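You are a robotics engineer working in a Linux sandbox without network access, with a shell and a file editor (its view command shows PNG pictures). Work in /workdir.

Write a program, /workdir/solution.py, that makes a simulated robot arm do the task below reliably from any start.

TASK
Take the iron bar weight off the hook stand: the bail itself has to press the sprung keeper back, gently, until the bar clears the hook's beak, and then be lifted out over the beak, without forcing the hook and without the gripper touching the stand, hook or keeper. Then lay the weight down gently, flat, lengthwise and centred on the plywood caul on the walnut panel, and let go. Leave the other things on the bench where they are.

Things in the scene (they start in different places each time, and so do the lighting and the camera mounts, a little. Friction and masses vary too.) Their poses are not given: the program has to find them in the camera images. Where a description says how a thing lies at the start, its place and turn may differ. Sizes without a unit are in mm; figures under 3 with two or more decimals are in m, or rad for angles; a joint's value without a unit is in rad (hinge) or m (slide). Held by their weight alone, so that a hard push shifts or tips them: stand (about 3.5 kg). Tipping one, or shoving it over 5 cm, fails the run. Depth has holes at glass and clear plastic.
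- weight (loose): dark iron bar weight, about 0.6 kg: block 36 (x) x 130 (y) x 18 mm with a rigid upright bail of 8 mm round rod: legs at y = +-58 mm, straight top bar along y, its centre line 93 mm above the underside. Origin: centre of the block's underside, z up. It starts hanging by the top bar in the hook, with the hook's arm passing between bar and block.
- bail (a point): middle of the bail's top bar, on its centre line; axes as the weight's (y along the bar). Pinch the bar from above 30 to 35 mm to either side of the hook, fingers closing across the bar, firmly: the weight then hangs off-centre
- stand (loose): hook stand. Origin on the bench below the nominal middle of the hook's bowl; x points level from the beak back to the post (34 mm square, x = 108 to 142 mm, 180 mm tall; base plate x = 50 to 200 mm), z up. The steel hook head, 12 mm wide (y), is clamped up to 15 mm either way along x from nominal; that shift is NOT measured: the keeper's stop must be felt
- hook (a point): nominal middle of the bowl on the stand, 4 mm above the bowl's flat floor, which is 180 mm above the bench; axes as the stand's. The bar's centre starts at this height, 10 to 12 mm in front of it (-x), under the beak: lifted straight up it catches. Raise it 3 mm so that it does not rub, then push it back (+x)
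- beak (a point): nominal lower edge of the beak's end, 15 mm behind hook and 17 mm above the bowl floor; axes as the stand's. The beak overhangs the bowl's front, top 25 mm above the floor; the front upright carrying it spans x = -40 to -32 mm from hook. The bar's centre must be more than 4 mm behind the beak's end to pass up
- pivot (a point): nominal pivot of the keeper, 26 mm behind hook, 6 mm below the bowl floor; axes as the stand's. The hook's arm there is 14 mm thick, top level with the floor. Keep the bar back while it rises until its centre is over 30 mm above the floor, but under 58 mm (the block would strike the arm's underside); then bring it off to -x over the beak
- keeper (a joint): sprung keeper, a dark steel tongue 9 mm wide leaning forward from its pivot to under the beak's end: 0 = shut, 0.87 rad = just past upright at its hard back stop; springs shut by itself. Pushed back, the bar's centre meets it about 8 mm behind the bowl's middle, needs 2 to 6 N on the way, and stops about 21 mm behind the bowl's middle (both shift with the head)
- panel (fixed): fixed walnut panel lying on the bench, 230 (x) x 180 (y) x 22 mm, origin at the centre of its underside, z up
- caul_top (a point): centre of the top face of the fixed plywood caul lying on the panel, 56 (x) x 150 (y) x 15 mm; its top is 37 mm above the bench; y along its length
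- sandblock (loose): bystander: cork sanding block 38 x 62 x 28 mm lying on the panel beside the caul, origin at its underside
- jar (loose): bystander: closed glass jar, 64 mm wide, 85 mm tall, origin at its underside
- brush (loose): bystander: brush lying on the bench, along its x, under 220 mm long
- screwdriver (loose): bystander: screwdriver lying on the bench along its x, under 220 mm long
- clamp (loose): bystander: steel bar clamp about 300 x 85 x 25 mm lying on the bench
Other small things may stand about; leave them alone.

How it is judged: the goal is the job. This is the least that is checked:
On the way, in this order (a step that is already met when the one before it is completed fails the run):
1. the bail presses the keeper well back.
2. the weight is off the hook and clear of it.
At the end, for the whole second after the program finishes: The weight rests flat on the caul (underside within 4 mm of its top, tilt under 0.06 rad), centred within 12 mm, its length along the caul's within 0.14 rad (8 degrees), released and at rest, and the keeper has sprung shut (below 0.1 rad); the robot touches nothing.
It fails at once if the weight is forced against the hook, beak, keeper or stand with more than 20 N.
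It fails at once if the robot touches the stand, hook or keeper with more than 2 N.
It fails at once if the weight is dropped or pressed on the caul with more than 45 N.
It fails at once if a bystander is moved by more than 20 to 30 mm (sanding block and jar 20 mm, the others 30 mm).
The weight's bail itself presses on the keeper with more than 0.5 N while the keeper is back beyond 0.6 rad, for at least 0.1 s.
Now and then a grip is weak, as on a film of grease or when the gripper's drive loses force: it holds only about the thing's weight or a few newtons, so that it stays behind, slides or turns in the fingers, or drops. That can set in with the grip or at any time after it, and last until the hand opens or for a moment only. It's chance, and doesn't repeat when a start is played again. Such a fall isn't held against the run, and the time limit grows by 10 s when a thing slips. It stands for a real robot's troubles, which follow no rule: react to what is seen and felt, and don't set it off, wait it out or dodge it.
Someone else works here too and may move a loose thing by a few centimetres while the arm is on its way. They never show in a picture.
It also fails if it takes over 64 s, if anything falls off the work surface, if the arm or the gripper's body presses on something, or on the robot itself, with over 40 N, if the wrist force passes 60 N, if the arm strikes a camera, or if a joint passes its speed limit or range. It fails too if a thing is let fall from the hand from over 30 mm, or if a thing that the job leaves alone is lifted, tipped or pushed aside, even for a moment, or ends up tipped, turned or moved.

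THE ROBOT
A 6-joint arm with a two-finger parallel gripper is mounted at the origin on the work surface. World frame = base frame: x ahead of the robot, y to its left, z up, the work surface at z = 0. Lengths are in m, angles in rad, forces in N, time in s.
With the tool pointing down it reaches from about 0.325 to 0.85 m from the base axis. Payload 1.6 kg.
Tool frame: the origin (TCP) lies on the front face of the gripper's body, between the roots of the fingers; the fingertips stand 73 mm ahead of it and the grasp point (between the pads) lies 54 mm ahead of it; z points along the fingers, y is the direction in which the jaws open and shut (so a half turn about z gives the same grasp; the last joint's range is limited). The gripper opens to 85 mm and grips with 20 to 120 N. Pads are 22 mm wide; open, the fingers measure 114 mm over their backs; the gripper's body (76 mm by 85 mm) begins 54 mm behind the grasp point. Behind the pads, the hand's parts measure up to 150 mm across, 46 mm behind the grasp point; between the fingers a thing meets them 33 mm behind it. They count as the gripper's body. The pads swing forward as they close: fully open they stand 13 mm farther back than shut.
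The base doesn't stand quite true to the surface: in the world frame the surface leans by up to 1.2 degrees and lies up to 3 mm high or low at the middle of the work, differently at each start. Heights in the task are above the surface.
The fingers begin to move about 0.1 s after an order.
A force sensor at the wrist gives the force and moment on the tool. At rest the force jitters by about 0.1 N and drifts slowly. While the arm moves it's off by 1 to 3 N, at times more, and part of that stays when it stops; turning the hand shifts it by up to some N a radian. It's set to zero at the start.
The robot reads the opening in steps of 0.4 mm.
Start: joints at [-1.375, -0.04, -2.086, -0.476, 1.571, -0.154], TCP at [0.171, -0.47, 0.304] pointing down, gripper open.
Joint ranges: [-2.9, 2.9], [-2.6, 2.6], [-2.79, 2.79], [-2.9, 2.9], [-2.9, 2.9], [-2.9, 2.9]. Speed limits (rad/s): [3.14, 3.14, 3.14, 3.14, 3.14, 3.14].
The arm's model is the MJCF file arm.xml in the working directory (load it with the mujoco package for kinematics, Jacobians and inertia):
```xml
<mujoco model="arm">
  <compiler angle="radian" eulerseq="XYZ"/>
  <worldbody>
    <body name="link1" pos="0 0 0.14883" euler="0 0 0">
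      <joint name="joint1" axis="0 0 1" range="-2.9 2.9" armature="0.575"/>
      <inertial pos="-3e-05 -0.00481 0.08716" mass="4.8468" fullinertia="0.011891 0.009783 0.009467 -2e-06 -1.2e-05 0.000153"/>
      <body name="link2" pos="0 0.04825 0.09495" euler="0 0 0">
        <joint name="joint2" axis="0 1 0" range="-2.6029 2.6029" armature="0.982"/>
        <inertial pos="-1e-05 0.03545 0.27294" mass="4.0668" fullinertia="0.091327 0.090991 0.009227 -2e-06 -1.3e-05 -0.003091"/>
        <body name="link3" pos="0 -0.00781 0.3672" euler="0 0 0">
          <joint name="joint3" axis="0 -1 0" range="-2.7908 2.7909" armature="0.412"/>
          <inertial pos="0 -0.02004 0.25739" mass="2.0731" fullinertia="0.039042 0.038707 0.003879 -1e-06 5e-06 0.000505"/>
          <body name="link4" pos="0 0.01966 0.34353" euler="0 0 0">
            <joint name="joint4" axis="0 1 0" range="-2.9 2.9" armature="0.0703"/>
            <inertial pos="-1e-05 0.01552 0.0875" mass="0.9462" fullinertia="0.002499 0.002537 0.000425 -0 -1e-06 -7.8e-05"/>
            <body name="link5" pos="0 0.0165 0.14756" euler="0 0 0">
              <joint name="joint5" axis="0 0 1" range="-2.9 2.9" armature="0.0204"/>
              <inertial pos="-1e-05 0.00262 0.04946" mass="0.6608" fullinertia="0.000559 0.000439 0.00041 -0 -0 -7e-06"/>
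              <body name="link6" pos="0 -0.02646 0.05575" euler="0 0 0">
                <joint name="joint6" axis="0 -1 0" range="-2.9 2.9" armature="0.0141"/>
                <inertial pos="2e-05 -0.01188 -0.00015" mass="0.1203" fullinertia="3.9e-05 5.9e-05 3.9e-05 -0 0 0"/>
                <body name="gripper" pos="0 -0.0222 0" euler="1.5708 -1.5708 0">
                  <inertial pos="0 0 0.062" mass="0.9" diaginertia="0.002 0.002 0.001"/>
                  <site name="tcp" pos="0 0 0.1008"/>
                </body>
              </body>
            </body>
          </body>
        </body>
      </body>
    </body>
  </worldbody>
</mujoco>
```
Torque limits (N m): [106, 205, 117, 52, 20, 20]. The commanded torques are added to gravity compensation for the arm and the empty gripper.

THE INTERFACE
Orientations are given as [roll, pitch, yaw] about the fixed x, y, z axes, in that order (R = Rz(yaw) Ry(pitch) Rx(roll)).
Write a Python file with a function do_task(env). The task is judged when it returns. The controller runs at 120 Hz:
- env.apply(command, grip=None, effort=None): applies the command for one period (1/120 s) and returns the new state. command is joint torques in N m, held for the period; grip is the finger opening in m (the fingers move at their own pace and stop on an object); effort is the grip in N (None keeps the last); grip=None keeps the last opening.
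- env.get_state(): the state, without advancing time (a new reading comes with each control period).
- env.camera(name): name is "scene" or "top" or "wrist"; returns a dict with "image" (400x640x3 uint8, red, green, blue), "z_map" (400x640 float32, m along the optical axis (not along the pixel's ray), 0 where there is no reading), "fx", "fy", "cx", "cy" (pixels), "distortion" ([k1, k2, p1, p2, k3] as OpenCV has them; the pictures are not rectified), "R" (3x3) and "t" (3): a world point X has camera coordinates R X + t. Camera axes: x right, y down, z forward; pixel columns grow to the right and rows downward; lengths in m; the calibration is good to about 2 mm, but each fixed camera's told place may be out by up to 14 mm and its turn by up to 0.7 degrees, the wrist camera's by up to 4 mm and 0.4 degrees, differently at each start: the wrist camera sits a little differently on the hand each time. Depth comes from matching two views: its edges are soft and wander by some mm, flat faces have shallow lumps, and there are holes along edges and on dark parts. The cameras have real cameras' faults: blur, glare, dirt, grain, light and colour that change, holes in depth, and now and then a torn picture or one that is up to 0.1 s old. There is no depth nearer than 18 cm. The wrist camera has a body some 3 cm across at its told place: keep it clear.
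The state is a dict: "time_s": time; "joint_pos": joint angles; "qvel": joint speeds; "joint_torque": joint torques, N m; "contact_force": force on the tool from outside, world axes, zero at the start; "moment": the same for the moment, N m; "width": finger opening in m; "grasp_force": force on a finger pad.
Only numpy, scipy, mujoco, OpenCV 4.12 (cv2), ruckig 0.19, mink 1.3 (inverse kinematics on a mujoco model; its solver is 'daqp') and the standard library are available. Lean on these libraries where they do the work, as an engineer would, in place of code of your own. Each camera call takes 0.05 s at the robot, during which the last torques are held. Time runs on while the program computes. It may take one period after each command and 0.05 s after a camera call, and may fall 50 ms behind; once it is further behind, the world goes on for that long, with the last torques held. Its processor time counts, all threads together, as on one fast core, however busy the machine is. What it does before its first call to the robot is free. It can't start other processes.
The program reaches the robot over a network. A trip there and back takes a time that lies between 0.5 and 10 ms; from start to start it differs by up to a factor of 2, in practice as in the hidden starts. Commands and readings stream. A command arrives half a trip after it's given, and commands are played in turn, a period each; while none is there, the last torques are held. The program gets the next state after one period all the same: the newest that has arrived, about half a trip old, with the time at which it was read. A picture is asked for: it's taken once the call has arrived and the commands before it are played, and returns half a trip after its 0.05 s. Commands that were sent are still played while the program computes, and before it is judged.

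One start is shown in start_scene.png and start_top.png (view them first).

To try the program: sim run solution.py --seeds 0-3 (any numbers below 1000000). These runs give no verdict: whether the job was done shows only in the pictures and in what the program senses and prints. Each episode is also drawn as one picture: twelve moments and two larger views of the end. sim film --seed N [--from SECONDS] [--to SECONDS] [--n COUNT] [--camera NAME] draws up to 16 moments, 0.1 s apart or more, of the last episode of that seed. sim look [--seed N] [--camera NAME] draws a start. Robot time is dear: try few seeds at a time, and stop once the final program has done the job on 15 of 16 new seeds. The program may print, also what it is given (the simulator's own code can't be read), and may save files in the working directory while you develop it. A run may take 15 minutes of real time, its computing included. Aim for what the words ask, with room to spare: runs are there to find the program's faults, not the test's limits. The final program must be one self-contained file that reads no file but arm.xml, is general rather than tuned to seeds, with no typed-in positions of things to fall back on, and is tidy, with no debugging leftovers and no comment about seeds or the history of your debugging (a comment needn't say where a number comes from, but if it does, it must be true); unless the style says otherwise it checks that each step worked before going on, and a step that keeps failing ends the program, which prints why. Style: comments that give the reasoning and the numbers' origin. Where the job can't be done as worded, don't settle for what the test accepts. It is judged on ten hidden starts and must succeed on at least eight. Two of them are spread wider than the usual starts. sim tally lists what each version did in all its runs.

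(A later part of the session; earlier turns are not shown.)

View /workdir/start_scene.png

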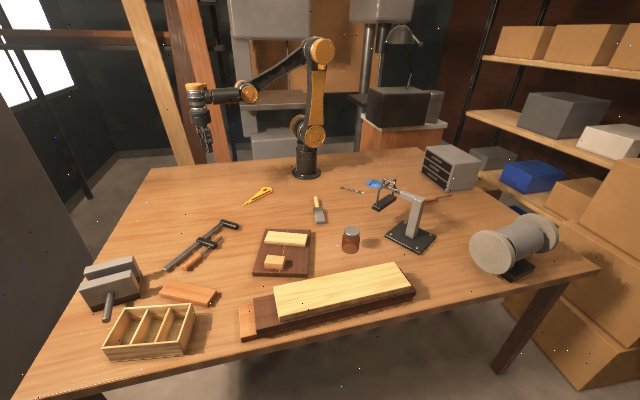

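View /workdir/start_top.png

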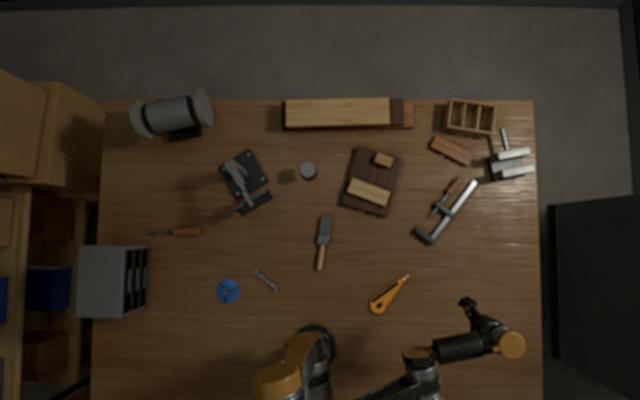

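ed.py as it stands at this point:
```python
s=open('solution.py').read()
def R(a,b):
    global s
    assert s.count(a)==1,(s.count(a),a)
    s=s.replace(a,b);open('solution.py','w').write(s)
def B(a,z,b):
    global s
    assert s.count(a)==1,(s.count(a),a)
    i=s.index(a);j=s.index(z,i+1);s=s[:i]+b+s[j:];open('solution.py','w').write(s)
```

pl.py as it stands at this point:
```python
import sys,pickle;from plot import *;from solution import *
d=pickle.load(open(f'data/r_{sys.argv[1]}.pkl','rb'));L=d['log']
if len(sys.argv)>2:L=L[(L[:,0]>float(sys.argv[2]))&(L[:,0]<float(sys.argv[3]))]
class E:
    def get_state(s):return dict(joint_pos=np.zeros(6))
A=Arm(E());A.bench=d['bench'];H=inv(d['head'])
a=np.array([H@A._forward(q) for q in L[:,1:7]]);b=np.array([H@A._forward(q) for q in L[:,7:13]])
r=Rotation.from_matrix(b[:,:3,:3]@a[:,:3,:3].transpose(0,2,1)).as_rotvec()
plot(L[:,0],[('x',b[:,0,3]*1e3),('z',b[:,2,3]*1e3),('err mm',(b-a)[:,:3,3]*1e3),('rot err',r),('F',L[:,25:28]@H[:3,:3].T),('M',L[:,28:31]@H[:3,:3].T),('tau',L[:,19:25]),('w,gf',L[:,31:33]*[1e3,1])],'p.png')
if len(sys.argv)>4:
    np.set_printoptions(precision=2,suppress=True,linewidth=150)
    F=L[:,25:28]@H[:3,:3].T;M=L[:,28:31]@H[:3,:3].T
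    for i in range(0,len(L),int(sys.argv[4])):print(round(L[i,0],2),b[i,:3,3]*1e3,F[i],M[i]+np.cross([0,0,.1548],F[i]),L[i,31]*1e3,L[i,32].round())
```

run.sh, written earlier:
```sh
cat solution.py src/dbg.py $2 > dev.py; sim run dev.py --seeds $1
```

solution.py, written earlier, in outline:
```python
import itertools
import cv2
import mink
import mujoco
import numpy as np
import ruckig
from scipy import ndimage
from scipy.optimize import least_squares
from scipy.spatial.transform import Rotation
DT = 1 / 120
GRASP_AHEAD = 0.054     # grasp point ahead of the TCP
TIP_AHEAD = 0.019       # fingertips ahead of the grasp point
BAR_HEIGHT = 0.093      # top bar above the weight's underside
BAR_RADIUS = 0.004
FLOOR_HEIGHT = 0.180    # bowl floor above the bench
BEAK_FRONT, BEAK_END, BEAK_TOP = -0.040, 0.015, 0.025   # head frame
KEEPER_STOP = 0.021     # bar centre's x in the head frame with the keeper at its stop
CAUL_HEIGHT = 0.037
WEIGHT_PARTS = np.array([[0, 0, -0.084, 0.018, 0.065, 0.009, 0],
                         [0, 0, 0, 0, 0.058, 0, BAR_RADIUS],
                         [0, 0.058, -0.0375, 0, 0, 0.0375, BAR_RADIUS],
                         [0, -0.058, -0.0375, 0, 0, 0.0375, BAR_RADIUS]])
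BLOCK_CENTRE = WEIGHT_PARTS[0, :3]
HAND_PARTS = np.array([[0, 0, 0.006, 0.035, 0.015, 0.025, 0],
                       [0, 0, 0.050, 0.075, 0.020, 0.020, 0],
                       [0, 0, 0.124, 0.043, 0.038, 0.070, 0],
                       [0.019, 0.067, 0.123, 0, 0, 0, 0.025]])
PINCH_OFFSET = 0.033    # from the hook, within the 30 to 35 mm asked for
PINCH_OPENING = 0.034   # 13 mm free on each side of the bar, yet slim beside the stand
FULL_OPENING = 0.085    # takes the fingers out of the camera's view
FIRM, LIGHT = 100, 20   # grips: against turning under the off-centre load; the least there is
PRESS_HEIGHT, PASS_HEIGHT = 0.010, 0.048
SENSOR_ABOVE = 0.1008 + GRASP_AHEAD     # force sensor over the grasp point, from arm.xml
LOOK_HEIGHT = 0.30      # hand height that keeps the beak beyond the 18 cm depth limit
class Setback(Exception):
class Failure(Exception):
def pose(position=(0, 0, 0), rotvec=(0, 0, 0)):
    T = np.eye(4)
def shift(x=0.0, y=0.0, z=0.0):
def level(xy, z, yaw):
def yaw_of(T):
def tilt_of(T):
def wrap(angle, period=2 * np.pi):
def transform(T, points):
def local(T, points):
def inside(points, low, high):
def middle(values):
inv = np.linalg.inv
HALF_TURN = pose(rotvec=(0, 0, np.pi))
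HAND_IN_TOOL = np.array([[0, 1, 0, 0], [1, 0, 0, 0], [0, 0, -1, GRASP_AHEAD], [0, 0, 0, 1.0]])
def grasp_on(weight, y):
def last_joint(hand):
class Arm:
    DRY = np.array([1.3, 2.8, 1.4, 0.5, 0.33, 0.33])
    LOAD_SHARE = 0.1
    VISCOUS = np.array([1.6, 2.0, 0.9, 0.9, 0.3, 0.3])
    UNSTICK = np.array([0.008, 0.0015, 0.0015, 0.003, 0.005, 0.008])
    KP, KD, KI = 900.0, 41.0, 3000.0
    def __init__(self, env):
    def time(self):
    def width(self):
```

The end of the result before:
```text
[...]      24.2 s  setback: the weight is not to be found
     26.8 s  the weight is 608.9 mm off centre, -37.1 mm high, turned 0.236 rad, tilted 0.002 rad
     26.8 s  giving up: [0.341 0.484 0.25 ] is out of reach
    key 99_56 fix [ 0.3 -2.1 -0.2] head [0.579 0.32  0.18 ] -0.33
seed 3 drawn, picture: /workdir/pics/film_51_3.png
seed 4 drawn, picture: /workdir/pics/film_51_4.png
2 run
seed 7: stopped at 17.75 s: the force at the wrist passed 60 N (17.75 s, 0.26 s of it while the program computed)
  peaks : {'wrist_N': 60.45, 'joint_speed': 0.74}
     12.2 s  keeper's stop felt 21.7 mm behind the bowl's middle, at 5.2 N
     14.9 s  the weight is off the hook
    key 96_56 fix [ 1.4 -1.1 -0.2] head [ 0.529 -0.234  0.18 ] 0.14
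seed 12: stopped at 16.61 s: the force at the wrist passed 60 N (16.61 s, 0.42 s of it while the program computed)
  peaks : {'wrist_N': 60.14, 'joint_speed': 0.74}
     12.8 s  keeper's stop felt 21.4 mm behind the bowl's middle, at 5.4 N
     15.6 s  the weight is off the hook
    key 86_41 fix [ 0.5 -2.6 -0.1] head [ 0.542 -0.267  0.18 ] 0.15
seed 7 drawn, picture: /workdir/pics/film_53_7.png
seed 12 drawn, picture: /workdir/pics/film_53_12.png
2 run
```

```bash
cd /workdir; python - <<'E'
from ed import *
R("        hands = [grasp @ shift(z=back) for back in np.linspace(0, 0.2, 9)]\n","        hands = [backed_out(grasp, z) for z in np.linspace(grasp[2, 3], SAFE_HEIGHT, 9)]\n")
R("self.arm.swing(grasp @ shift(z=(0.25 - grasp[2, 3]) / grasp[2, 2]))","self.arm.swing(backed_out(grasp, SAFE_HEIGHT))")
B("\n    def withdraw(","\n\n# ------","")
R("""        if arm.aim[2, 3] < 0.24:    # fingertips over the beak before any sideways move
            arm.withdraw(0.25, 0.3)""","""        if arm.aim[2, 3] < SAFE_HEIGHT:
            arm.move(backed_out(arm.aim, SAFE_HEIGHT), 0.3)""")
R("arm.withdraw(FLOOR_HEIGHT + PASS_HEIGHT, 0.2,","arm.move(backed_out(arm.aim, FLOOR_HEIGHT + PASS_HEIGHT), 0.2,")
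R("def last_joint(",'''def backed_out(hand, z):
    """The hand drawn back along its fingers to the height z."""
    return hand @ shift(z=(z - hand[2, 3]) / hand[2, 2])


def last_joint(''')
R("LOOK_HEIGHT = ","SAFE_HEIGHT = 0.25      # hand height that puts the fingertips 26 mm over the beak\nLOOK_HEIGHT = ")
E
cat > a7.py <<'E'
import pickle,time;from solution import *
class E:
    def get_state(s):return dict(joint_pos=np.zeros(6))
for k in('79_55','99_56','103_59'):
  d=pickle.load(open(f'data/r_{k}.pkl','rb'));J=Job(E());J.arm.bench=d['bench'];H=J.head=d['head'];P=d['cl'][3][2];J.stand_points=P[on_stand(H,P)];J.arm.swing=lambda h:0
  for x in(-.02,-.04,-.06,-.08,-.1,-.12):
    o=[]
    for y in (0,.03):
      t=time.time()
      try:s,g=J.approach(H@level((x,y),-.087,.1),-.033);o.append(round(float(tilt_of(g)),2))
      except Failure:o.append(None)
    print(k,x,o,round(time.time()-t,2))
E
python a7.py
cat > src/side2.py <<'E'

_l0=Job.lay;_N=[]
def _l(self):
    if _N:return _l0(self)
    _N.append(1);a=self.arm
    a.move_to_height(.13,.2);self.set_down(.085,.02);W=a.hand@self.held;a.fingers(.085)
    a.move(shift(z=-.02)@a.aim,.1);a.move(shift(*(-.115*self.head[:2,0]),-.02)@a.aim,.08,until=lambda:np.linalg.norm(a.force)>12);self.weight=W
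    raise Setback('tipped on purpose')
Job.lay=_l
E
sh run.sh 4,7 src/side2.py
```

```text
79_55 -0.02 [None, 0.3] 0.03
79_55 -0.04 [0.58, 0.3] 0.02
79_55 -0.06 [0.3, 0.0] 0.02
79_55 -0.08 [0.3, 0.0] 0.02
79_55 -0.1 [0.0, 0.0] 0.02
79_55 -0.12 [0.0, 0.0] 0.02
99_56 -0.02 [1.03, 0.3] 0.03
99_56 -0.04 [0.58, 0.3] 0.03
99_56 -0.06 [0.3, 0.0] 0.03
99_56 -0.08 [0.3, 0.0] 0.02
99_56 -0.1 [0.0, 0.0] 0.02
99_56 -0.12 [0.0, 0.0] 0.02
103_59 -0.02 [None, 0.3] 0.03
103_59 -0.04 [0.58, 0.3] 0.03
103_59 -0.06 [0.39, 0.0] 0.03
103_59 -0.08 [0.3, 0.0] 0.03
103_59 -0.1 [0.0, 0.0] 0.03
103_59 -0.12 [0.0, 0.0] 0.03
seed 4: ran (44.4 s, 1.03 s of it while the program computed)
  peaks : {'wrist_N': 11.07, 'joint_speed': 0.74}
     11.7 s  keeper's stop felt 19.2 mm behind the bowl's middle, at 4.7 N
     14.4 s  the weight is off the hook
     19.8 s  setback: tipped on purpose
     23.0 s  the weight is 629.2 mm off centre, -18.9 mm high, turned 0.247 rad, tilted 1.575 rad
     31.1 s  the weight is 647.2 mm off centre, -36.9 mm high, turned 0.243 rad, tilted 0.001 rad
      inhand [-0.2 -0.6 -0.4] [-0.018 -0.032  0.003]
     41.4 s  the weight is laid down
     42.9 s  the weight is 0.8 mm off centre, 0.0 mm high, turned 0.001 rad, tilted 0.003 rad
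     42.9 s  done
    key 99_56 fix [ 0.3 -2.2 -0.1] head [0.579 0.319 0.18 ] -0.33
seed 7: ran (37.58 s, 0.49 s of it while the program computed)
  peaks : {'wrist_N': 8.59, 'joint_speed': 0.74}
     12.6 s  keeper's stop felt 21.4 mm behind the bowl's middle, at 5.1 N
     15.4 s  the weight is off the hook
     21.3 s  setback: tipped on purpose
     24.5 s  the weight is 570.7 mm off centre, -37.1 mm high, turned 1.174 rad, tilted 0.005 rad
      inhand [-0.8 -1.6 -0.4] [-0.022 -0.007  0.001]
     34.6 s  the weight is laid down
     36.1 s  the weight is 1.1 mm off centre, 0.0 mm high, turned 0.003 rad, tilted 0.001 rad
     36.1 s  done
    key 96_56 fix [ 1.4 -1.1 -0.2] head [ 0.529 -0.233  0.18 ] 0.14
seed 4 drawn, picture: /workdir/pics/film_55_4.png
seed 7 drawn, picture: /workdir/pics/film_55_7.png
2 run
```

```bash
cd /workdir; python pl.py 99_56 11.1 12.6 4
```

```text
11.11 [ 14.48 -32.48   9.58] [-3.16  0.13 -5.51] [-0.2   0.    0.09] 4.914 97.0
11.14 [ 15.17 -32.44   9.65] [-3.25  0.01 -5.32] [-0.19  0.02  0.1 ] 4.914 97.0
11.18 [ 15.88 -32.42   9.71] [-3.36 -0.18 -5.22] [-0.15  0.03  0.1 ] 4.914 97.0
11.21 [ 16.59 -32.4    9.8 ] [-3.5  -0.29 -5.4 ] [-0.14  0.03  0.1 ] 4.914 97.0
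11.24 [ 17.15 -32.38   9.9 ] [-3.56 -0.31 -5.11] [-0.14  0.01  0.1 ] 4.914 98.0
11.28 [ 17.4  -32.39   9.96] [-3.43 -0.25 -4.9 ] [-0.15  0.03  0.11] 4.914 98.0
11.31 [ 17.38 -32.38   9.93] [-3.61 -0.29 -5.07] [-0.16  0.03  0.11] 4.914 98.0
11.34 [ 17.41 -32.37   9.97] [-3.81 -0.26 -5.13] [-0.16  0.01  0.11] 4.914 98.0
11.38 [ 17.53 -32.34   9.96] [-4.17 -0.3  -5.15] [-0.16 -0.01  0.11] 4.914 98.0
11.41 [ 17.73 -32.33   9.96] [-4.14 -0.12 -5.14] [-0.18 -0.02  0.11] 4.914 98.0
11.44 [ 17.93 -32.32   9.95] [-4.11 -0.12 -5.08] [-0.17 -0.01  0.11] 4.914 98.0
11.48 [ 18.13 -32.29   9.99] [-3.94 -0.06 -4.98] [-0.18  0.03  0.11] 4.914 98.0
11.51 [ 18.36 -32.28   9.99] [-3.73 -0.   -5.09] [-0.18  0.06  0.11] 4.914 98.0
11.54 [ 18.55 -32.26  10.01] [-4.05 -0.07 -5.19] [-0.18  0.03  0.11] 4.914 98.0
11.58 [ 18.76 -32.26  10.02] [-4.11 -0.3  -5.05] [-0.15  0.02  0.11] 4.914 98.0
11.61 [ 19.   -32.16  10.14] [-4.14  0.14 -4.78] [-0.09  0.03  0.12] 4.914 97.0
11.64 [ 19.12 -32.1   10.09] [-4.17  0.25 -4.63] [-0.09  0.05  0.12] 4.914 97.0
11.68 [ 19.21 -32.12   9.99] [-4.35  0.34 -4.68] [-0.1   0.07  0.13] 4.914 97.0
11.71 [ 19.32 -32.11   9.92] [-4.64  0.28 -4.75] [-0.11  0.1   0.15] 4.914 97.0
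11.74 [ 19.39 -32.05  10.12] [-5.39 -0.23 -2.6 ] [-0.14  0.1   0.16] 4.914 98.0
11.78 [ 19.35 -32.06  10.17] [-4.93  0.26 -2.67] [-0.07  0.1   0.14] 4.914 98.0
11.81 [ 19.3  -32.1   10.29] [-4.65  0.81 -4.14] [-0.02  0.1   0.13] 4.914 97.0
11.84 [ 19.23 -32.16  10.88] [-4.83  0.6  -5.57] [-0.03  0.09  0.13] 4.914 97.0
11.88 [ 19.26 -32.17  11.97] [-5.05  0.04 -5.96] [-0.04  0.07  0.14] 4.914 97.0
11.91 [ 19.21 -32.26  13.01] [-4.93 -0.94 -6.06] [-0.12  0.03  0.13] 4.914 97.0
11.94 [ 19.17 -32.24  14.09] [-4.73 -0.88 -5.98] [-0.12  0.06  0.12] 4.914 97.0
11.98 [ 19.29 -32.17  15.27] [-3.94 -0.29 -5.86] [-0.11  0.12  0.12] 4.914 97.0
12.01 [ 19.36 -32.12  16.43] [-3.46 -0.18 -5.65] [-0.07  0.12  0.11] 4.914 97.0
12.04 [ 19.32 -32.16  17.43] [-3.27 -0.39 -5.8 ] [-0.06  0.11  0.1 ] 4.914 97.0
12.08 [ 19.3  -32.19  18.44] [-3.44 -0.27 -6.04] [-0.1   0.06  0.1 ] 4.914 97.0
12.11 [ 19.31 -32.18  19.48] [-3.15 -0.29 -5.98] [-0.1   0.08  0.09] 4.914 97.0
12.14 [ 19.34 -32.14  20.58] [-3.01 -0.18 -5.95] [-0.1   0.08  0.09] 4.914 97.0
12.18 [ 19.35 -32.14  21.62] [-3.04 -0.01 -5.54] [-0.11  0.03  0.08] 4.914 97.0
12.21 [ 19.34 -32.17  22.59] [-2.97  0.08 -5.64] [-0.13  0.03  0.08] 4.914 97.0
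12.24 [ 19.32 -32.19  23.57] [-2.81  0.18 -6.06] [-0.15  0.04  0.08] 4.914 98.0
12.28 [ 19.33 -32.17  24.64] [-2.64  0.43 -5.98] [-0.2   0.05  0.08] 4.914 98.0
12.31 [ 19.35 -32.14  25.73] [-2.79 -0.04 -5.81] [-0.11  0.01  0.08] 4.914 98.0
12.34 [ 19.35 -32.14  26.8 ] [-2.61  0.2  -4.88] [-0.13  0.02  0.08] 4.914 98.0
12.38 [ 19.3  -32.18  27.73] [-2.19  0.04 -4.34] [-0.07  0.08  0.08] 4.914 98.0
12.41 [ 19.22 -32.24  28.63] [-2.28 -0.1  -4.16] [-0.03  0.08  0.08] 4.914 98.0
12.44 [ 19.21 -32.24  29.66] [-2.67 -0.12 -3.9 ] [-0.01  0.04  0.08] 4.914 98.0
12.48 [ 19.35 -32.2   30.85] [-1.29  0.26 -4.22] [-0.    0.01  0.04] 4.914 98.0
12.51 [ 19.59 -32.37  31.82] [-0.56 -0.   -4.8 ] [-0.01 -0.    0.01] 4.914 98.0
12.54 [ 19.89 -32.78  32.74] [ 0.01 -0.56 -5.32] [-0.03  0.02  0.  ] 4.914 98.0
12.58 [ 20.06 -32.94  33.81] [-0.03 -0.38 -5.42] [-0.1 -0.   0. ] 4.914 98.0
```

```bash
cd /workdir; python - <<'E'
from ed import *
R('''            return len(excess) > 18 and excess[-1] - excess[-13] > 0.75
''','''            # The jolt of a brief slip can pass for the stop, so ask more of an early one.
            needed = 0.75 if bar()[0] > KEEPER_STOP - 0.0007 else 1.5
            return len(excess) > 18 and excess[-1] - excess[-13] > needed
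''')
R('''        last = min([rough, rough @ HALF_TURN], key=last_joint)
        views = []
        for side in (last @ HALF_TURN, last):
''','''        bearing = np.arctan2(rough[1, 3], rough[0, 3])
        views = []
        for yaw in (bearing + np.pi, bearing):      # joint 6 a quarter turn either way
            side = level(rough[:2, 3], 0, yaw)
''')
R('''        off_centre = arm.moment @ arm.aim[:3, 0] / self.full_moment > 0.3
''','''        # Turning plumb gives up some 0.19 N m (6 N at 33 mm); over half of that is a slip.
        off_centre = arm.moment @ arm.aim[:3, 0] < self.full_moment + 0.11
''')
R('''        self.pinch(weight, grasp_on(weight, pinch_place(weight)))
''','''        grasp = grasp_on(weight, pinch_place(weight))
        if grasp[:3, 1] @ arm.aim[:3, 1] < 0:
            arm.swing(backed_out(grasp, LOOK_HEIGHT))
        self.pinch(weight, grasp)
''')
E
python - <<'E'
from solution import *
class E:
    def get_state(s):return dict(joint_pos=np.zeros(6))
A=Arm(E())
for z in(.03,.093,.13,.228,.3,.42):
    r=[r for r in np.arange(.2,.95,.01) if A.joints_for(level((r,0),z,0)) is not None];print(z,min(r),max(r))
E
echo 'WHERE="lay";WHEN=(.2,1.8);GAP=.0083;DUR=.11' > src/c1.py
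sh run.sh 21-22 "src/c1.py src/drop.py" | grep -v -e drawn -e "stop felt"
echo 'WHERE="lay";WHEN=(.2,1.8);GAP=.0077;DUR=7' > src/c1.py
sh run.sh 23-24 "src/c1.py src/drop.py" | grep -v -e drawn -e "stop felt"
```

```text
0.03 0.36000000000000015 0.9100000000000006
0.093 0.35000000000000014 0.9100000000000006
0.13 0.3200000000000001 0.9100000000000006
0.228 0.2 0.8900000000000006
0.3 0.2 0.8600000000000005
0.42 0.2 0.8000000000000005
seed 21: ran (31.91 s, 0.54 s of it while the program computed)
  peaks : {'wrist_N': 9.34, 'joint_speed': 0.74}
     15.1 s  the weight is off the hook
      inject at 16.13
     16.6 s  setback: the weight dropped on the way to the caul
     18.2 s  the weight is 134.6 mm off centre, -18.1 mm high, turned 0.039 rad, tilted 0.296 rad
      inhand [-0.6 -1.2 -0.8] [-0.026  0.002 -0.004]
     29.0 s  the weight is laid down
     30.4 s  the weight is 1.2 mm off centre, 0.1 mm high, turned 0.010 rad, tilted 0.000 rad
     30.4 s  done
    key 82_61 fix [ 0.3 -2.6  0.1] head [0.58  0.177 0.18 ] 0.02
seed 22: ran (43.39 s, 0.71 s of it while the program computed)
  peaks : {'wrist_N': 9.63, 'joint_speed': 0.74}
     15.8 s  the weight is off the hook
      inject at 17.5
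     17.9 s  setback: the weight dropped on the way to the caul
     19.3 s  the weight is 23.0 mm off centre, -0.2 mm high, turned 0.305 rad, tilted 0.001 rad
     23.7 s  setback: the grip does not hold (0.5 N, -0.03 N m for -0.02 N m)
     25.7 s  the weight is 22.3 mm off centre, -0.1 mm high, turned 0.304 rad, tilted 0.001 rad
     29.9 s  setback: the grip does not hold (1.7 N, 0.00 N m for -0.06 N m)
     31.9 s  the weight is 22.3 mm off centre, -0.2 mm high, turned 0.303 rad, tilted 0.002 rad
      inhand [-1.3 -0.8 -1. ] [-0.026 -0.002  0.01 ]
     40.3 s  the weight is laid down
     41.9 s  the weight is 1.7 mm off centre, -0.1 mm high, turned 0.004 rad, tilted 0.002 rad
     41.9 s  done
    key 106_64 fix [-0.5 -0.   0.2] head [ 0.533 -0.271  0.18 ] 0.15
2 run
seed 23: ran (40.65 s, 1.54 s of it while the program computed)
  peaks : {'wrist_N': 9.43, 'joint_speed': 0.74}
     14.8 s  the weight is off the hook
      inject at 15.11
     17.6 s  setback: the weight is not to be seen
     26.6 s  the weight is 210.9 mm off centre, -37.2 mm high, turned 0.129 rad, tilted 0.001 rad
      inhand [-0.5 -1.9 -1.3] [-0.02   0.004 -0.004]
     37.3 s  the weight is laid down
     39.1 s  the weight is 1.0 mm off centre, -0.2 mm high, turned 0.002 rad, tilted 0.004 rad
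     39.1 s  done
    key 93_46 fix [-0.1 -0.6 -0.2] head [0.525 0.166 0.179] -0.4
seed 24: ran (35.43 s, 1.01 s of it while the program computed)
  peaks : {'wrist_N': 7.84, 'joint_speed': 0.74}
     16.6 s  the weight is off the hook
      inject at 17.67
      inhand [12.7  1.2  2.2] [-0.341  0.048  0.215]
     22.2 s  the weight is laid down
     24.0 s  the weight is 8.2 mm off centre, -0.2 mm high, turned 0.134 rad, tilted 0.001 rad
      inhand [-1.3  1.4 -0.9] [-0.017 -0.002  0.001]
     32.4 s  the weight is laid down
     34.0 s  the weight is 2.6 mm off centre, -0.3 mm high, turned 0.001 rad, tilted 0.002 rad
     34.0 s  done
    key 81_57 fix [ 2.8 -4.3  0.1] head [ 0.509 -0.241  0.179] -0.4
2 run
```

```bash
cd /workdir; python pl.py 106_64 23 23.7 10;python pl.py 106_64 29.1 29.9 10; sed -n '/^# -* job/,$p' solution.py; awk 'length>100{print FILENAME":"NR}' solution.py
```

```text
23.01 [117.94 543.24 -49.69] [-0.08 -0.02  0.1 ] [ 0.   -0.01  0.  ] 10.584000000000001 0.0
23.09 [118.08 543.32 -49.51] [1.41 0.31 2.66] [ 0.   -0.   -0.02] 4.5360000000000005 98.0
23.18 [118.07 543.33 -49.54] [1.23 0.36 3.1 ] [-0.01 -0.03 -0.01] 4.5360000000000005 98.0
23.26 [117.85 543.28 -49.4 ] [ 1.12  0.28 -1.79] [ 0.   -0.05 -0.02] 4.5360000000000005 97.0
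23.34 [117.56 543.83 -47.25] [-0.04  0.44 -5.19] [-0.01 -0.02 -0.02] 6.426 41.0
23.42 [117.72 544.08 -44.84] [ 0.15 -0.02 -3.71] [ 0.  0. -0.] 6.426 36.0
23.51 [117.81 543.53 -44.74] [-0.17 -0.61 -3.65] [-0.02 -0.06  0.01] 6.426 35.0
23.59 [117.95 543.39 -44.64] [-0.32 -0.18 -0.83] [ 0.01 -0.02  0.  ] 6.426 35.0
23.68 [117.94 543.44 -44.63] [-0.33 -0.05 -0.46] [-0.02 -0.02  0.  ] 6.426 35.0
29.11 [117.32 544.26 -49.62] [-0.03  0.13  0.03] [-0.01 -0.01  0.  ] 14.364000000000003 0.0
29.19 [117.48 544.29 -49.43] [1.61 0.16 1.93] [ 0.04 -0.01 -0.01] 4.914 98.0
29.28 [117.47 544.29 -49.43] [1.79 0.33 2.89] [ 0.02 -0.03 -0.  ] 4.5360000000000005 98.0
29.36 [117.44 544.3  -49.39] [1.35 0.36 0.2 ] [ 0.   -0.06 -0.01] 4.5360000000000005 98.0
29.44 [116.87 544.58 -48.25] [-0.09  0.43 -5.42] [ 0.   -0.05 -0.03] 6.048 43.0
29.52 [117.49 544.41 -44.93] [-0.23 -0.21 -3.36] [ 0.   -0.05  0.  ] 6.804 25.0
29.61 [117.43 544.5  -44.47] [ 0.59  0.39 -1.94] [-0.03 -0.02  0.  ] 6.804 24.0
29.69 [117.42 544.51 -44.47] [ 0.82  0.34 -1.73] [-0.01 -0.02 -0.  ] 6.804 24.0
29.78 [117.42 544.5  -44.49] [ 0.71  0.49 -1.75] [-0.03 -0.03  0.  ] 6.804 24.0
29.86 [117.42 544.51 -44.48] [ 0.79  0.35 -1.68] [-0.01 -0.02  0.  ] 6.804 24.0
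# --------------------------------------------------------------------------------- job

class Job:
    def __init__(self, env):
        self.arm = Arm(env)
        self.cameras = Cameras(env, self.arm)
        self.caul = self.head = None
        self.weight = None          # where it was last known to be, once off the hook
        self.held = None            # the weight in the hand's frame
        self.full_moment = 0.0      # about the closing direction, while it is held level
        self.last_level = 0.0       # when that moment was last felt
        self.load = 0.0             # the weight's pull, as felt on lifting it
        self.clutter = None         # points of everything but the stand and the weight
        self.stand_points = None

    def say(self, text):
        print(f"{self.arm.time:5.1f} s  {text}")

    # ---- looking

    def facing(self, frames, offset):
        """Of some frames, the one that needs the least turn of a hand offset from it."""
        def cost(frame):
            angle = last_joint(frame @ offset)
            return abs(angle - self.arm.q[5]) + 10 * (abs(angle) > 2.55)    # its range is 2.9
        return min(frames, key=cost)

    def look_at(self, thing, height=LOOK_HEIGHT, either_way=True):
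        """Wrist view; the offset puts the thing under the camera and clear of the fingers."""
        arm, offset = self.arm, shift(y=-PINCH_OFFSET)
        above = level(thing[:2, 3], height, yaw_of(thing))
        if either_way:
            above = self.facing([above, above @ HALF_TURN], offset)
        if arm.aim[2, 3] < SAFE_HEIGHT:
            arm.move(backed_out(arm.aim, SAFE_HEIGHT), 0.3)
        arm.opening = FULL_OPENING
        arm.swing(above @ offset)
        return self.cameras.cloud("wrist")

    def survey(self):
        """Find the stand and the caul from above, then measure the caul closely."""
        points = self.cameras.cloud("top")
        reach = np.hypot(points[:, 0], points[:, 1])
        points = points[(reach > 0.2) & (reach < 0.98) & (points[:, 0] > 0)]
        points = local(find_bench(points), points)
        heights = HeightMap(points)
        self.head = spot("stand", STAND_PATTERN, heights) @ shift(z=FLOOR_HEIGHT)
        rough = spot("caul", CAUL_PATTERN, heights)
        views = self.calibrate(rough)
        points = self.bystanders(points)
        # The caul also shows how far the top camera's told pose is out.
        error = shift(*(self.caul - rough)[:2, 3])
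        self.head = error @ self.head
        self.clutter = np.vstack([transform(error, points), self.bystanders(views[::3])])

    def bystanders(self, points):
        """Raised points, leaving out the stand and the weight with room for a rough pose."""
        points = points[points[:, 2] > 0.004]
        seen = local(self.head, points)
        return points[~inside(seen, (-0.09, -0.11, -0.088), (0.19, 0.11, 0.07))
                      & ~inside(seen, (-0.07, -0.085, -0.15), (0.05, 0.085, 0))
                      & ~on_stand(self.head, points)]

    def unexplained(self, points):
        """Raised points that are neither the stand nor anything surveyed at the start."""
        points = points[points[:, 2] > 0.007]
        known = HeightMap(self.clutter).highest_near(points, 0.005)
        return points[(points[:, 2] > known + 0.007) & ~on_stand(self.head, points)]

    def calibrate(self, rough):
        """Measure the bench, the caul and the wrist camera's mount from two opposite views.

        A mounting error turns with the hand and the scene does not. So the mean of the two
        views is the truth, and half their difference is the error.
        """
        arm = self.arm
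        bearing = np.arctan2(rough[1, 3], rough[0, 3])
        views = []
        for yaw in (bearing + np.pi, bearing):      # joint 6 a quarter turn either way
            side = level(rough[:2, 3], 0, yaw)
            points = self.look_at(side, 0.27, either_way=False)
            views.append((arm.hand, local(arm.hand, points)))

        def half_difference(first, second):
            turns = (views[0][0] - views[1][0])[:2, :2]
            return np.linalg.solve(turns, (second - first)[:2])

        lean = half_difference(*(find_bench(transform(hand, seen))[:3, 2] for hand, seen in views))
        fix = pose(rotvec=(-lean[1], lean[0], 0))
        # The camera turns about its own place, not about the grasp point.
        shot = self.cameras.env.camera("wrist")
        lens = local(arm.bench @ arm.hand, -np.transpose(shot["R"]) @ shot["t"])
        fix = pose(lens) @ fix @ pose(-lens)
        cauls = []
        for hand, seen in views:
            points = transform(hand @ fix, seen)
            bench = find_bench(points)
            cauls.append(bench @ measure_caul(local(bench, points), rough))
        slide = half_difference(cauls[0][:3, 3], cauls[1][:3, 3])
        if np.linalg.norm(slide) > 0.01 or np.linalg.norm(lean) > 0.02:
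            raise Setback("the two views of the caul disagree")
        fix = shift(*slide) @ fix
        cauls = [hand @ shift(*slide) @ inv(hand) @ caul for (hand, _), caul in zip(views, cauls)]
        caul = pose(np.mean([c[:3, 3] for c in cauls], axis=0),
                    Rotation.from_matrix([c[:3, :3] for c in cauls]).mean().as_rotvec())
        self.caul = level(caul[:2, 3], CAUL_HEIGHT, yaw_of(caul))
        bench = caul @ inv(self.caul)
        arm.bench = arm.bench @ bench
        self.cameras.wrist_fix = fix
        return np.vstack([transform(inv(bench) @ hand @ fix, seen) for hand, seen in views])

    def look_on_hook(self):
        """Measure the head and the weight on it, from straight above wherever it now is."""
        for _ in range(3):
            expected = self.head
            points = self.look_at(expected)
            self.head = spot("hook", HOOK_PATTERN, HeightMap(points), expected)
            if np.linalg.norm((self.head - expected)[:2, 3]) < 0.03:
                break
        self.head = measure_head(points, self.head @ shift(z=FLOOR_HEIGHT))
        weight = find_hanging(points, self.head)
        if self.stand_points is None and weight is not None:
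            self.clutter = np.vstack([self.clutter, self.bystanders(points[::3])])
        self.stand_points = points[on_stand(self.head, points)]
        return weight

    def look_on_bench(self):
        """Look where the weight was last, then more widely, and from above once found."""
        for height in (0.26, 0.42):
            weight = find_resting(self.unexplained(self.look_at(self.weight, height)))
            if weight is None:
                continue
            if height > LOOK_HEIGHT or np.linalg.norm((weight - self.weight)[:2, 3]) > 0.08:
                closer = find_resting(self.unexplained(self.look_at(weight, 0.26)))
                return weight if closer is None else closer     # the hook may hide it now
            return weight
        return None

    def locate(self):
        """The weight's pose, and whether it hangs on the hook."""
        if self.weight is None:
            weight = self.look_on_hook()
            if weight is not None:
                return weight, True
            self.weight = self.head @ shift(x=BEAK_FRONT)
        weight = self.look_on_bench()
        if weight is None:
            self.weight = None
            raise Setback("the weight is not to be found")
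        self.weight = weight
        return weight, False

    # ---- holding

    def lost(self):
        """The pads give, so the firmly held bar reads about 5 mm; without it they shut."""
        return self.arm.width < 0.002

    def slipped(self):
        """Whether the weight has sunk onto something, or turned until it hangs plumb.

        Pressing the keeper takes up to 40% off the load and swamps the moment, and its
        snapping shut nudges the bar up for about 0.1 s. None of that is a slip.
        """
        arm = self.arm
        borne = -arm.force[2] > 0.4 * self.load
        # Turning plumb gives up some 0.19 N m (6 N at 33 mm); over half of that is a slip.
        off_centre = arm.moment @ arm.aim[:3, 0] < self.full_moment + 0.11
        if borne and (off_centre or self.push() > 1.5):
            self.last_level = arm.time
        return self.lost() or self.arm.time - self.last_level > 0.25

    def clear_of_stand(self, hands):
        """Whether the hand keeps 10 mm from the stand in all these poses."""
        tops = self.stand_points[::20]
        points = np.vstack([tops - [0, 0, depth] for depth in (0, 0.02, 0.04)])  # head: 39 mm deep
        return all(distance_from(HAND_PARTS, hand, points).min() > 0.01 for hand in hands)

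    def way_in(self, grasp):
        """Whether the arm can come in along its fingers from above the stand to this pose."""
        hands = [backed_out(grasp, z) for z in np.linspace(grasp[2, 3], SAFE_HEIGHT, 9)]
        return self.clear_of_stand(hands) and all(self.arm.joints_for(hand) is not None
                                                  for hand in hands[::4])

    def pinch(self, weight, grasp):
        """Pinch the top bar, making sure on the way that it is still there."""
        arm = self.arm
        # 55 mm up, the fingertips are above the beak, and the block still gives depth.
        arm.move(grasp @ shift(z=0.055), 0.25)
        points = self.cameras.cloud("wrist")
        near = inside(local(weight, points), (-0.058, -0.105, -0.08), (0.058, 0.105, 0.02))
        again = fit_weight(self.unexplained(points[near]), [weight])
        if np.linalg.norm(transform(again - weight, BLOCK_CENTRE)) > 0.005:
            raise Setback("the weight has moved")
        arm.opening = PINCH_OPENING
        arm.hold(0.25)
        arm.tare()
        if arm.move(grasp, 0.08, until=lambda: arm.force[2] > 4):
            raise Setback("the fingers met something on the way down")
        arm.tare()
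        arm.fingers(0, FIRM)
        if self.lost() or arm.width > 0.011:
            self.let_go()
            raise Setback("the fingers missed the bar")
        self.held = inv(arm.hand) @ weight
        self.held[0, 3] = 0     # the fingers have centred the bar

    def take_load(self, hand):
        """Lift to the given pose and feel whether the whole weight hangs level in the hand."""
        arm = self.arm
        arm.move(hand, 0.03, until=lambda: np.linalg.norm(arm.force) > 13)
        felt = arm.hold(0.25)
        self.load, self.full_moment = -felt[2], felt[3:] @ hand[:3, 0]
        self.last_level = arm.time
        # Once it has turned and hangs plumb, its lever is short by the whole pinch offset.
        centre = transform(self.held, BLOCK_CENTRE) - [0, 0, SENSOR_ABOVE]
        expected = np.cross(centre, -self.load * (arm.bench @ hand)[2, :3])[0]
        if (self.lost() or not 3.5 < self.load < 10
                or abs(self.full_moment - expected) > 0.5 * PINCH_OFFSET * self.load):
            raise Setback(f"the grip does not hold ({self.load:.1f} N,"
                          f" {self.full_moment:.2f} N m for {expected:.2f} N m)")

    def set_down(self, lowest, speed):
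        """Lower until something else bears the whole weight. Returns whether it does."""
        def unloaded():
            return self.arm.force[2] > 0.7 or self.lost()

        return unloaded() or self.arm.move_to_height(lowest, speed, until=unloaded)

    def let_go(self):
        self.arm.fingers(PINCH_OPENING)

    # ---- the hook

    def unhook(self, weight):
        arm, head = self.arm, self.head

        def pinch_place(frame):
            seen = inv(head) @ frame
            return -seen[1, 3] / seen[1, 1] - PINCH_OFFSET

        # Either side of the hook will do, if it leaves the 22 mm pads clear of the leg.
        sides = [side for side in (weight, weight @ HALF_TURN) if pinch_place(side) > -0.039]
        weight = self.facing(sides, shift(y=-PINCH_OFFSET))
        grasp = grasp_on(weight, pinch_place(weight))
        if grasp[:3, 1] @ arm.aim[:3, 1] < 0:
            arm.swing(backed_out(grasp, LOOK_HEIGHT))
        self.pinch(weight, grasp)
        turn = np.eye(4) if weight[:3, 1] @ head[:3, 1] > 0 else HALF_TURN
        crossing = self.held @ shift(y=pinch_place(weight) + PINCH_OFFSET)
        grip = turn @ pose(-crossing[:3, 3])

        def hand_for(x, z):
            """Hand pose that has the bar level and square in the hook, its centre at x, z."""
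            return head @ shift(x, 0, z) @ grip

        def bar():
            return (inv(head) @ arm.hand @ inv(grip))[:3, 3]

        def trouble():
            """A slipping weight can be left on the beak, but not close to its front edge."""
            return (self.slipped() and bar()[0] > BEAK_FRONT + 0.02) or self.lost() or self.blocked()

        x, _, z = bar()
        try:
            self.take_load(hand_for(x, z + 0.0035))     # 3 mm, plus the give of the pads
            # After a slip the bar may lie on the beak or behind the keeper, already free.
            if x < KEEPER_STOP and z < BEAK_TOP:
                x = self.press_keeper(hand_for, bar)
            if arm.move(hand_for(x, PASS_HEIGHT), 0.03, until=trouble):
                raise Setback("the weight slipped or caught while rising past the beak")
            # Out until the block is 40 mm clear of the front upright.
            if arm.move(hand_for(BEAK_FRONT - 0.058, PASS_HEIGHT), 0.12, until=trouble):
                raise Setback("the weight slipped or caught on the way out")
        except Setback:
            if bar()[0] > BEAK_FRONT:
                self.hang_back(hand_for, bar)
            raise
        self.weight = arm.hand @ self.held
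        self.say("the weight is off the hook")

    def blocked(self):
        """Whether the weight is caught: more than the keeper's 6 N, well under the 20 allowed."""
        force = self.arm.force
        return np.linalg.norm(force[:2]) > 8 or -force[2] > self.load + 8

    def push(self):
        return -self.arm.force @ self.head[:3, 0]

    def press_keeper(self, hand_for, bar):
        """Push the keeper back until its stop is felt; returns the x to rise at."""
        arm = self.arm
        # The beak, as seen, tells where to slow down: 3 mm short of the stop.
        if arm.move(hand_for(KEEPER_STOP - 0.003, PRESS_HEIGHT), 0.022,
                    until=lambda: self.slipped() or self.blocked()):
            raise Setback("the weight slipped or caught on the way to the keeper's stop")
        excess = []

        def at_stop():
            """The stand was seen to slide at 6.5 N, little more than the spring needs, so the
            stop has to be told by its stiffness. The spring gains about 0.4 N per mm; beyond
            that, logged pushes rose by up to 0.3 N in 0.1 s, and by 1.8 N at the stop. The
            moment gives the push with less noise than the force does.
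            """
            excess.append(arm.moment @ self.head[:3, 1] / SENSOR_ABOVE - 400 * bar()[0])
            # The jolt of a brief slip can pass for the stop, so ask more of an early one.
            needed = 0.75 if bar()[0] > KEEPER_STOP - 0.0007 else 1.5
            return len(excess) > 18 and excess[-1] - excess[-13] > needed

        felt = arm.move(hand_for(KEEPER_STOP + 0.004, PRESS_HEIGHT), 0.006,
                        until=lambda: self.slipped() or self.blocked() or at_stop())
        if self.slipped():
            raise Setback("the weight slipped at the keeper's stop")
        if not felt or bar()[0] < BEAK_END + BAR_RADIUS:
            raise Setback("the keeper's stop was not felt where the beak says it is")
        self.say(f"keeper's stop felt {bar()[0] * 1000:.1f} mm behind the bowl's middle,"
                 f" at {self.push():.1f} N")
        return bar()[0] - 0.0005    # off the stop, still 1.5 mm clear of the beak

    def hang_back(self, hand_for, bar):
        """Give a slipping weight back to the hook, so that it can be gripped afresh."""
        if bar()[2] > PRESS_HEIGHT:
            self.set_down(hand_for(0, PRESS_HEIGHT)[2, 3], 0.02)
        x, _, z = bar()
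        if x > 0 and z < PRESS_HEIGHT + 0.002 and self.push() > 1 and not self.lost():
            # Ease the keeper shut, or it would fling the weight forward.
            self.arm.move(hand_for(0, z), 0.03, until=lambda: self.push() < -3)
        self.set_down(hand_for(0, 0)[2, 3], 0.012)
        self.let_go()

    # ---- the bench and the caul

    def approach(self, weight, y):
        """Choose a grasp for a weight on the bench and go above it; returns weight and grasp.

        The hand leans as little as keeps it off the stand: about the bar, which is round,
        and if need be along it.
        """
        near = self.facing([weight, weight @ HALF_TURN], shift(y=y))
        for lean, sign, pitch, side in itertools.product((0, 0.25, 0.5, 0.75, 1), (1, -1), (0, 0.3),
                                                         (near, near @ HALF_TURN)):
            grasp = grasp_on(side, y) @ pose(rotvec=(pitch, 0, 0)) @ pose(rotvec=(0, sign * lean, 0))
            linkage = transform(grasp, np.array([[-0.075, 0, 0.03], [0.075, 0, 0.03]]))
            if linkage[:, 2].min() > 0.02 and self.way_in(grasp):
                self.arm.swing(backed_out(grasp, SAFE_HEIGHT))
                return side, grasp
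        raise Failure("the weight is where the hand cannot get at it")

    def pick_up(self, weight):
        """Take the weight from where it stands, off-centre so that the camera sees its block."""
        arm = self.arm
        self.pinch(*self.approach(weight, -PINCH_OFFSET))
        self.take_load(shift(z=0.005) @ arm.aim)
        if tilt_of(arm.aim) > 0.2:      # the hook may be overhead
            arm.move(backed_out(arm.aim, FLOOR_HEIGHT + PASS_HEIGHT), 0.2, until=self.track_weight)

    def stand_up(self, weight):
        """Right a weight that fell on its side: lifted by a lightly held bar, it swings down."""
        arm = self.arm
        _, grasp = self.approach(weight, 0)
        # The bar is 18 mm up, or less; held 9 mm from the fingertips, they clear the bench.
        grasp = grasp @ shift(z=TIP_AHEAD - 0.009)
        arm.opening = PINCH_OPENING
        arm.move(grasp @ shift(z=0.02), 0.25)
        arm.tare()
        if arm.move(grasp, 0.025, until=lambda: arm.force[2] > 2.5):
            arm.move_to_height(arm.hand[2, 3] + 0.002, 0.02)    # the pads swing forward
        arm.fingers(0, LIGHT)
        if self.lost():
            raise Setback("the fingers missed the bar")
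        # Half way towards the block as well, so that the block is not dragged far.
        lift = shift(z=BAR_HEIGHT - 0.005) @ arm.aim
        inwards = shift(*(-0.04 * weight[:2, 2])) @ lift
        arm.move(inwards if self.way_in(inwards) else lift, 0.1, until=self.lost)
        arm.hold(0.3)
        self.weight = arm.hand
        self.set_down(0.04, 0.025)
        self.let_go()

    def carry(self, goal):
        """Carry the weight level to above the goal, round tall things rather than over."""
        arm = self.arm
        start = arm.aim @ self.held
        a, b = start[:2, 3], goal[:2, 3]
        to_hand = inv(self.held)
        # The turn is reckoned through joint 6, so that it never goes the way round its stop.
        bearings = np.arctan2(b[1], b[0]) - np.arctan2(a[1], a[0])
        turn = bearings - (last_joint(goal @ to_hand) - arm.q[5])
        turn += wrap(yaw_of(goal) - yaw_of(start) - turn)
        sideways = np.array([a[1] - b[1], b[0] - a[0]])

        def route(s, bend, z):
            return level(a + s * (b - a) + 4 * s * (1 - s) * bend * sideways, z,
                         yaw_of(start) + s * turn)

        heights = HeightMap(np.vstack([self.clutter, self.stand_points]))
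        spine = np.outer(np.linspace(-0.06, 0.06, 5), [0, 1, 0])
        options = []
        for bend in np.linspace(-0.4, 0.4, 9):
            swept = np.vstack([transform(route(s, bend, 0), spine) for s in np.linspace(0, 1, 25)])
            below = heights.highest_near(swept, 0.04)
            # Should the weight turn in the fingers, its far corner dips by up to 42 mm.
            z = max(below.max() + 0.045 + BAR_HEIGHT, start[2, 3])
            # Low first, then over bare bench in case it drops, then short.
            options.append((z + below.mean() + 0.1 * bend ** 2, bend, z))
        for _, bend, z in sorted(options):
            if all(arm.joints_for(route(s, bend, z) @ to_hand) is not None
                   for s in np.linspace(0, 1, 9)):
                break
        else:
            raise Failure("no route to the caul is within reach")
        if z > start[2, 3] + 0.005 or tilt_of(start) > 0.05:
            arm.move(route(0, bend, z) @ to_hand, 0.2, until=self.lost)
        # Whatever small difference is left from the route's start is carried along.
        to_hand = inv(route(0, bend, z)) @ arm.aim
        length = max(np.linalg.norm(b - a) * (1 + 4 * bend ** 2), 0.25 * abs(turn), 1e-4)
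        if self.lost() or arm.follow(lambda s: route(s, bend, z) @ to_hand, length, 0.4,
                                     until=self.track_weight, accel=0.9):
            raise Setback("the weight dropped on the way to the caul")

    def track_weight(self):
        """Note where the weight is for as long as it is held; returns whether it is lost."""
        if not self.lost():
            self.weight = self.arm.hand @ self.held
        return self.lost()

    def measure_in_hand(self):
        """See how the block really hangs: it may have turned or slid between the pads."""
        points = self.cameras.cloud("wrist")
        hand = self.arm.hand
        near = inside(local(hand @ self.held, points), (-0.045, -0.11, -0.16), (0.045, 0.08, -0.03))
        points = self.unexplained(points[near])
        guesses = [hand @ pose(rotvec=(-dip, 0, 0)) @ self.held for dip in (0, 0.35)]
        self.held = inv(hand) @ fit_weight(points, guesses)

    def lay(self):
        arm = self.arm
        goal = self.caul @ shift(z=BAR_HEIGHT)
        goal = self.facing([goal, goal @ HALF_TURN], inv(self.held))
        self.carry(goal)
        if arm.move(shift(z=0.045) @ goal @ inv(self.held), 0.2, until=self.track_weight):
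            raise Setback("the weight dropped over the caul")
        self.measure_in_hand()
        arm.zero[:3] += arm.hold(0.15)[:3] + [0, 0, self.load]
        down = goal @ inv(self.held)
        arm.move(shift(z=0.005) @ down, 0.06, until=lambda: arm.force[2] > -2 or self.lost())
        if not self.set_down(down[2, 3] - 0.008, 0.008):
            raise Setback("the caul was not felt under the weight")
        self.let_go()
        self.say("the weight is laid down")

    def well_placed(self, weight):
        """Within two thirds of the tolerances, which leaves room for the camera's error."""
        error = inv(self.caul) @ weight @ shift(z=-BAR_HEIGHT)
        off, turned = np.linalg.norm(error[:2, 3]), abs(wrap(yaw_of(error), np.pi))
        self.say(f"the weight is {off * 1000:.1f} mm off centre, {error[2, 3] * 1000:.1f} mm high,"
                 f" turned {turned:.3f} rad, tilted {tilt_of(error):.3f} rad")
        return off < 0.008 and abs(error[2, 3]) < 0.0027 and turned < 0.09 and tilt_of(error) < 0.04

    def advance(self):
        """Look, and do the next thing. Returns True once the weight is seen to lie right."""
        if self.clutter is None:
            self.survey()
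        weight, hanging = self.locate()
        if hanging:
            self.unhook(weight)
        elif self.well_placed(weight):
            return True
        elif tilt_of(weight) > 0.7:
            self.stand_up(weight)
            return False
        else:
            self.pick_up(weight)
        self.lay()
        return False

    def run(self):
        for _ in range(8):
            try:
                if self.advance():
                    return self.say("done")
            except Setback as setback:
                self.say(f"setback: {setback}")
                if self.arm.opening == 0:   # never open the hand on a weight that would fall
                    if not self.lost():
                        self.set_down(BAR_HEIGHT - 0.005, 0.025)
                    self.let_go()
        raise Failure("too many tries")


def do_task(env):
    job = Job(env)
    try:
        job.run()
    except Failure as failure:
        job.say(f"giving up: {failure}")
    job.arm.park()
solution.py:854
solution.py:934
```

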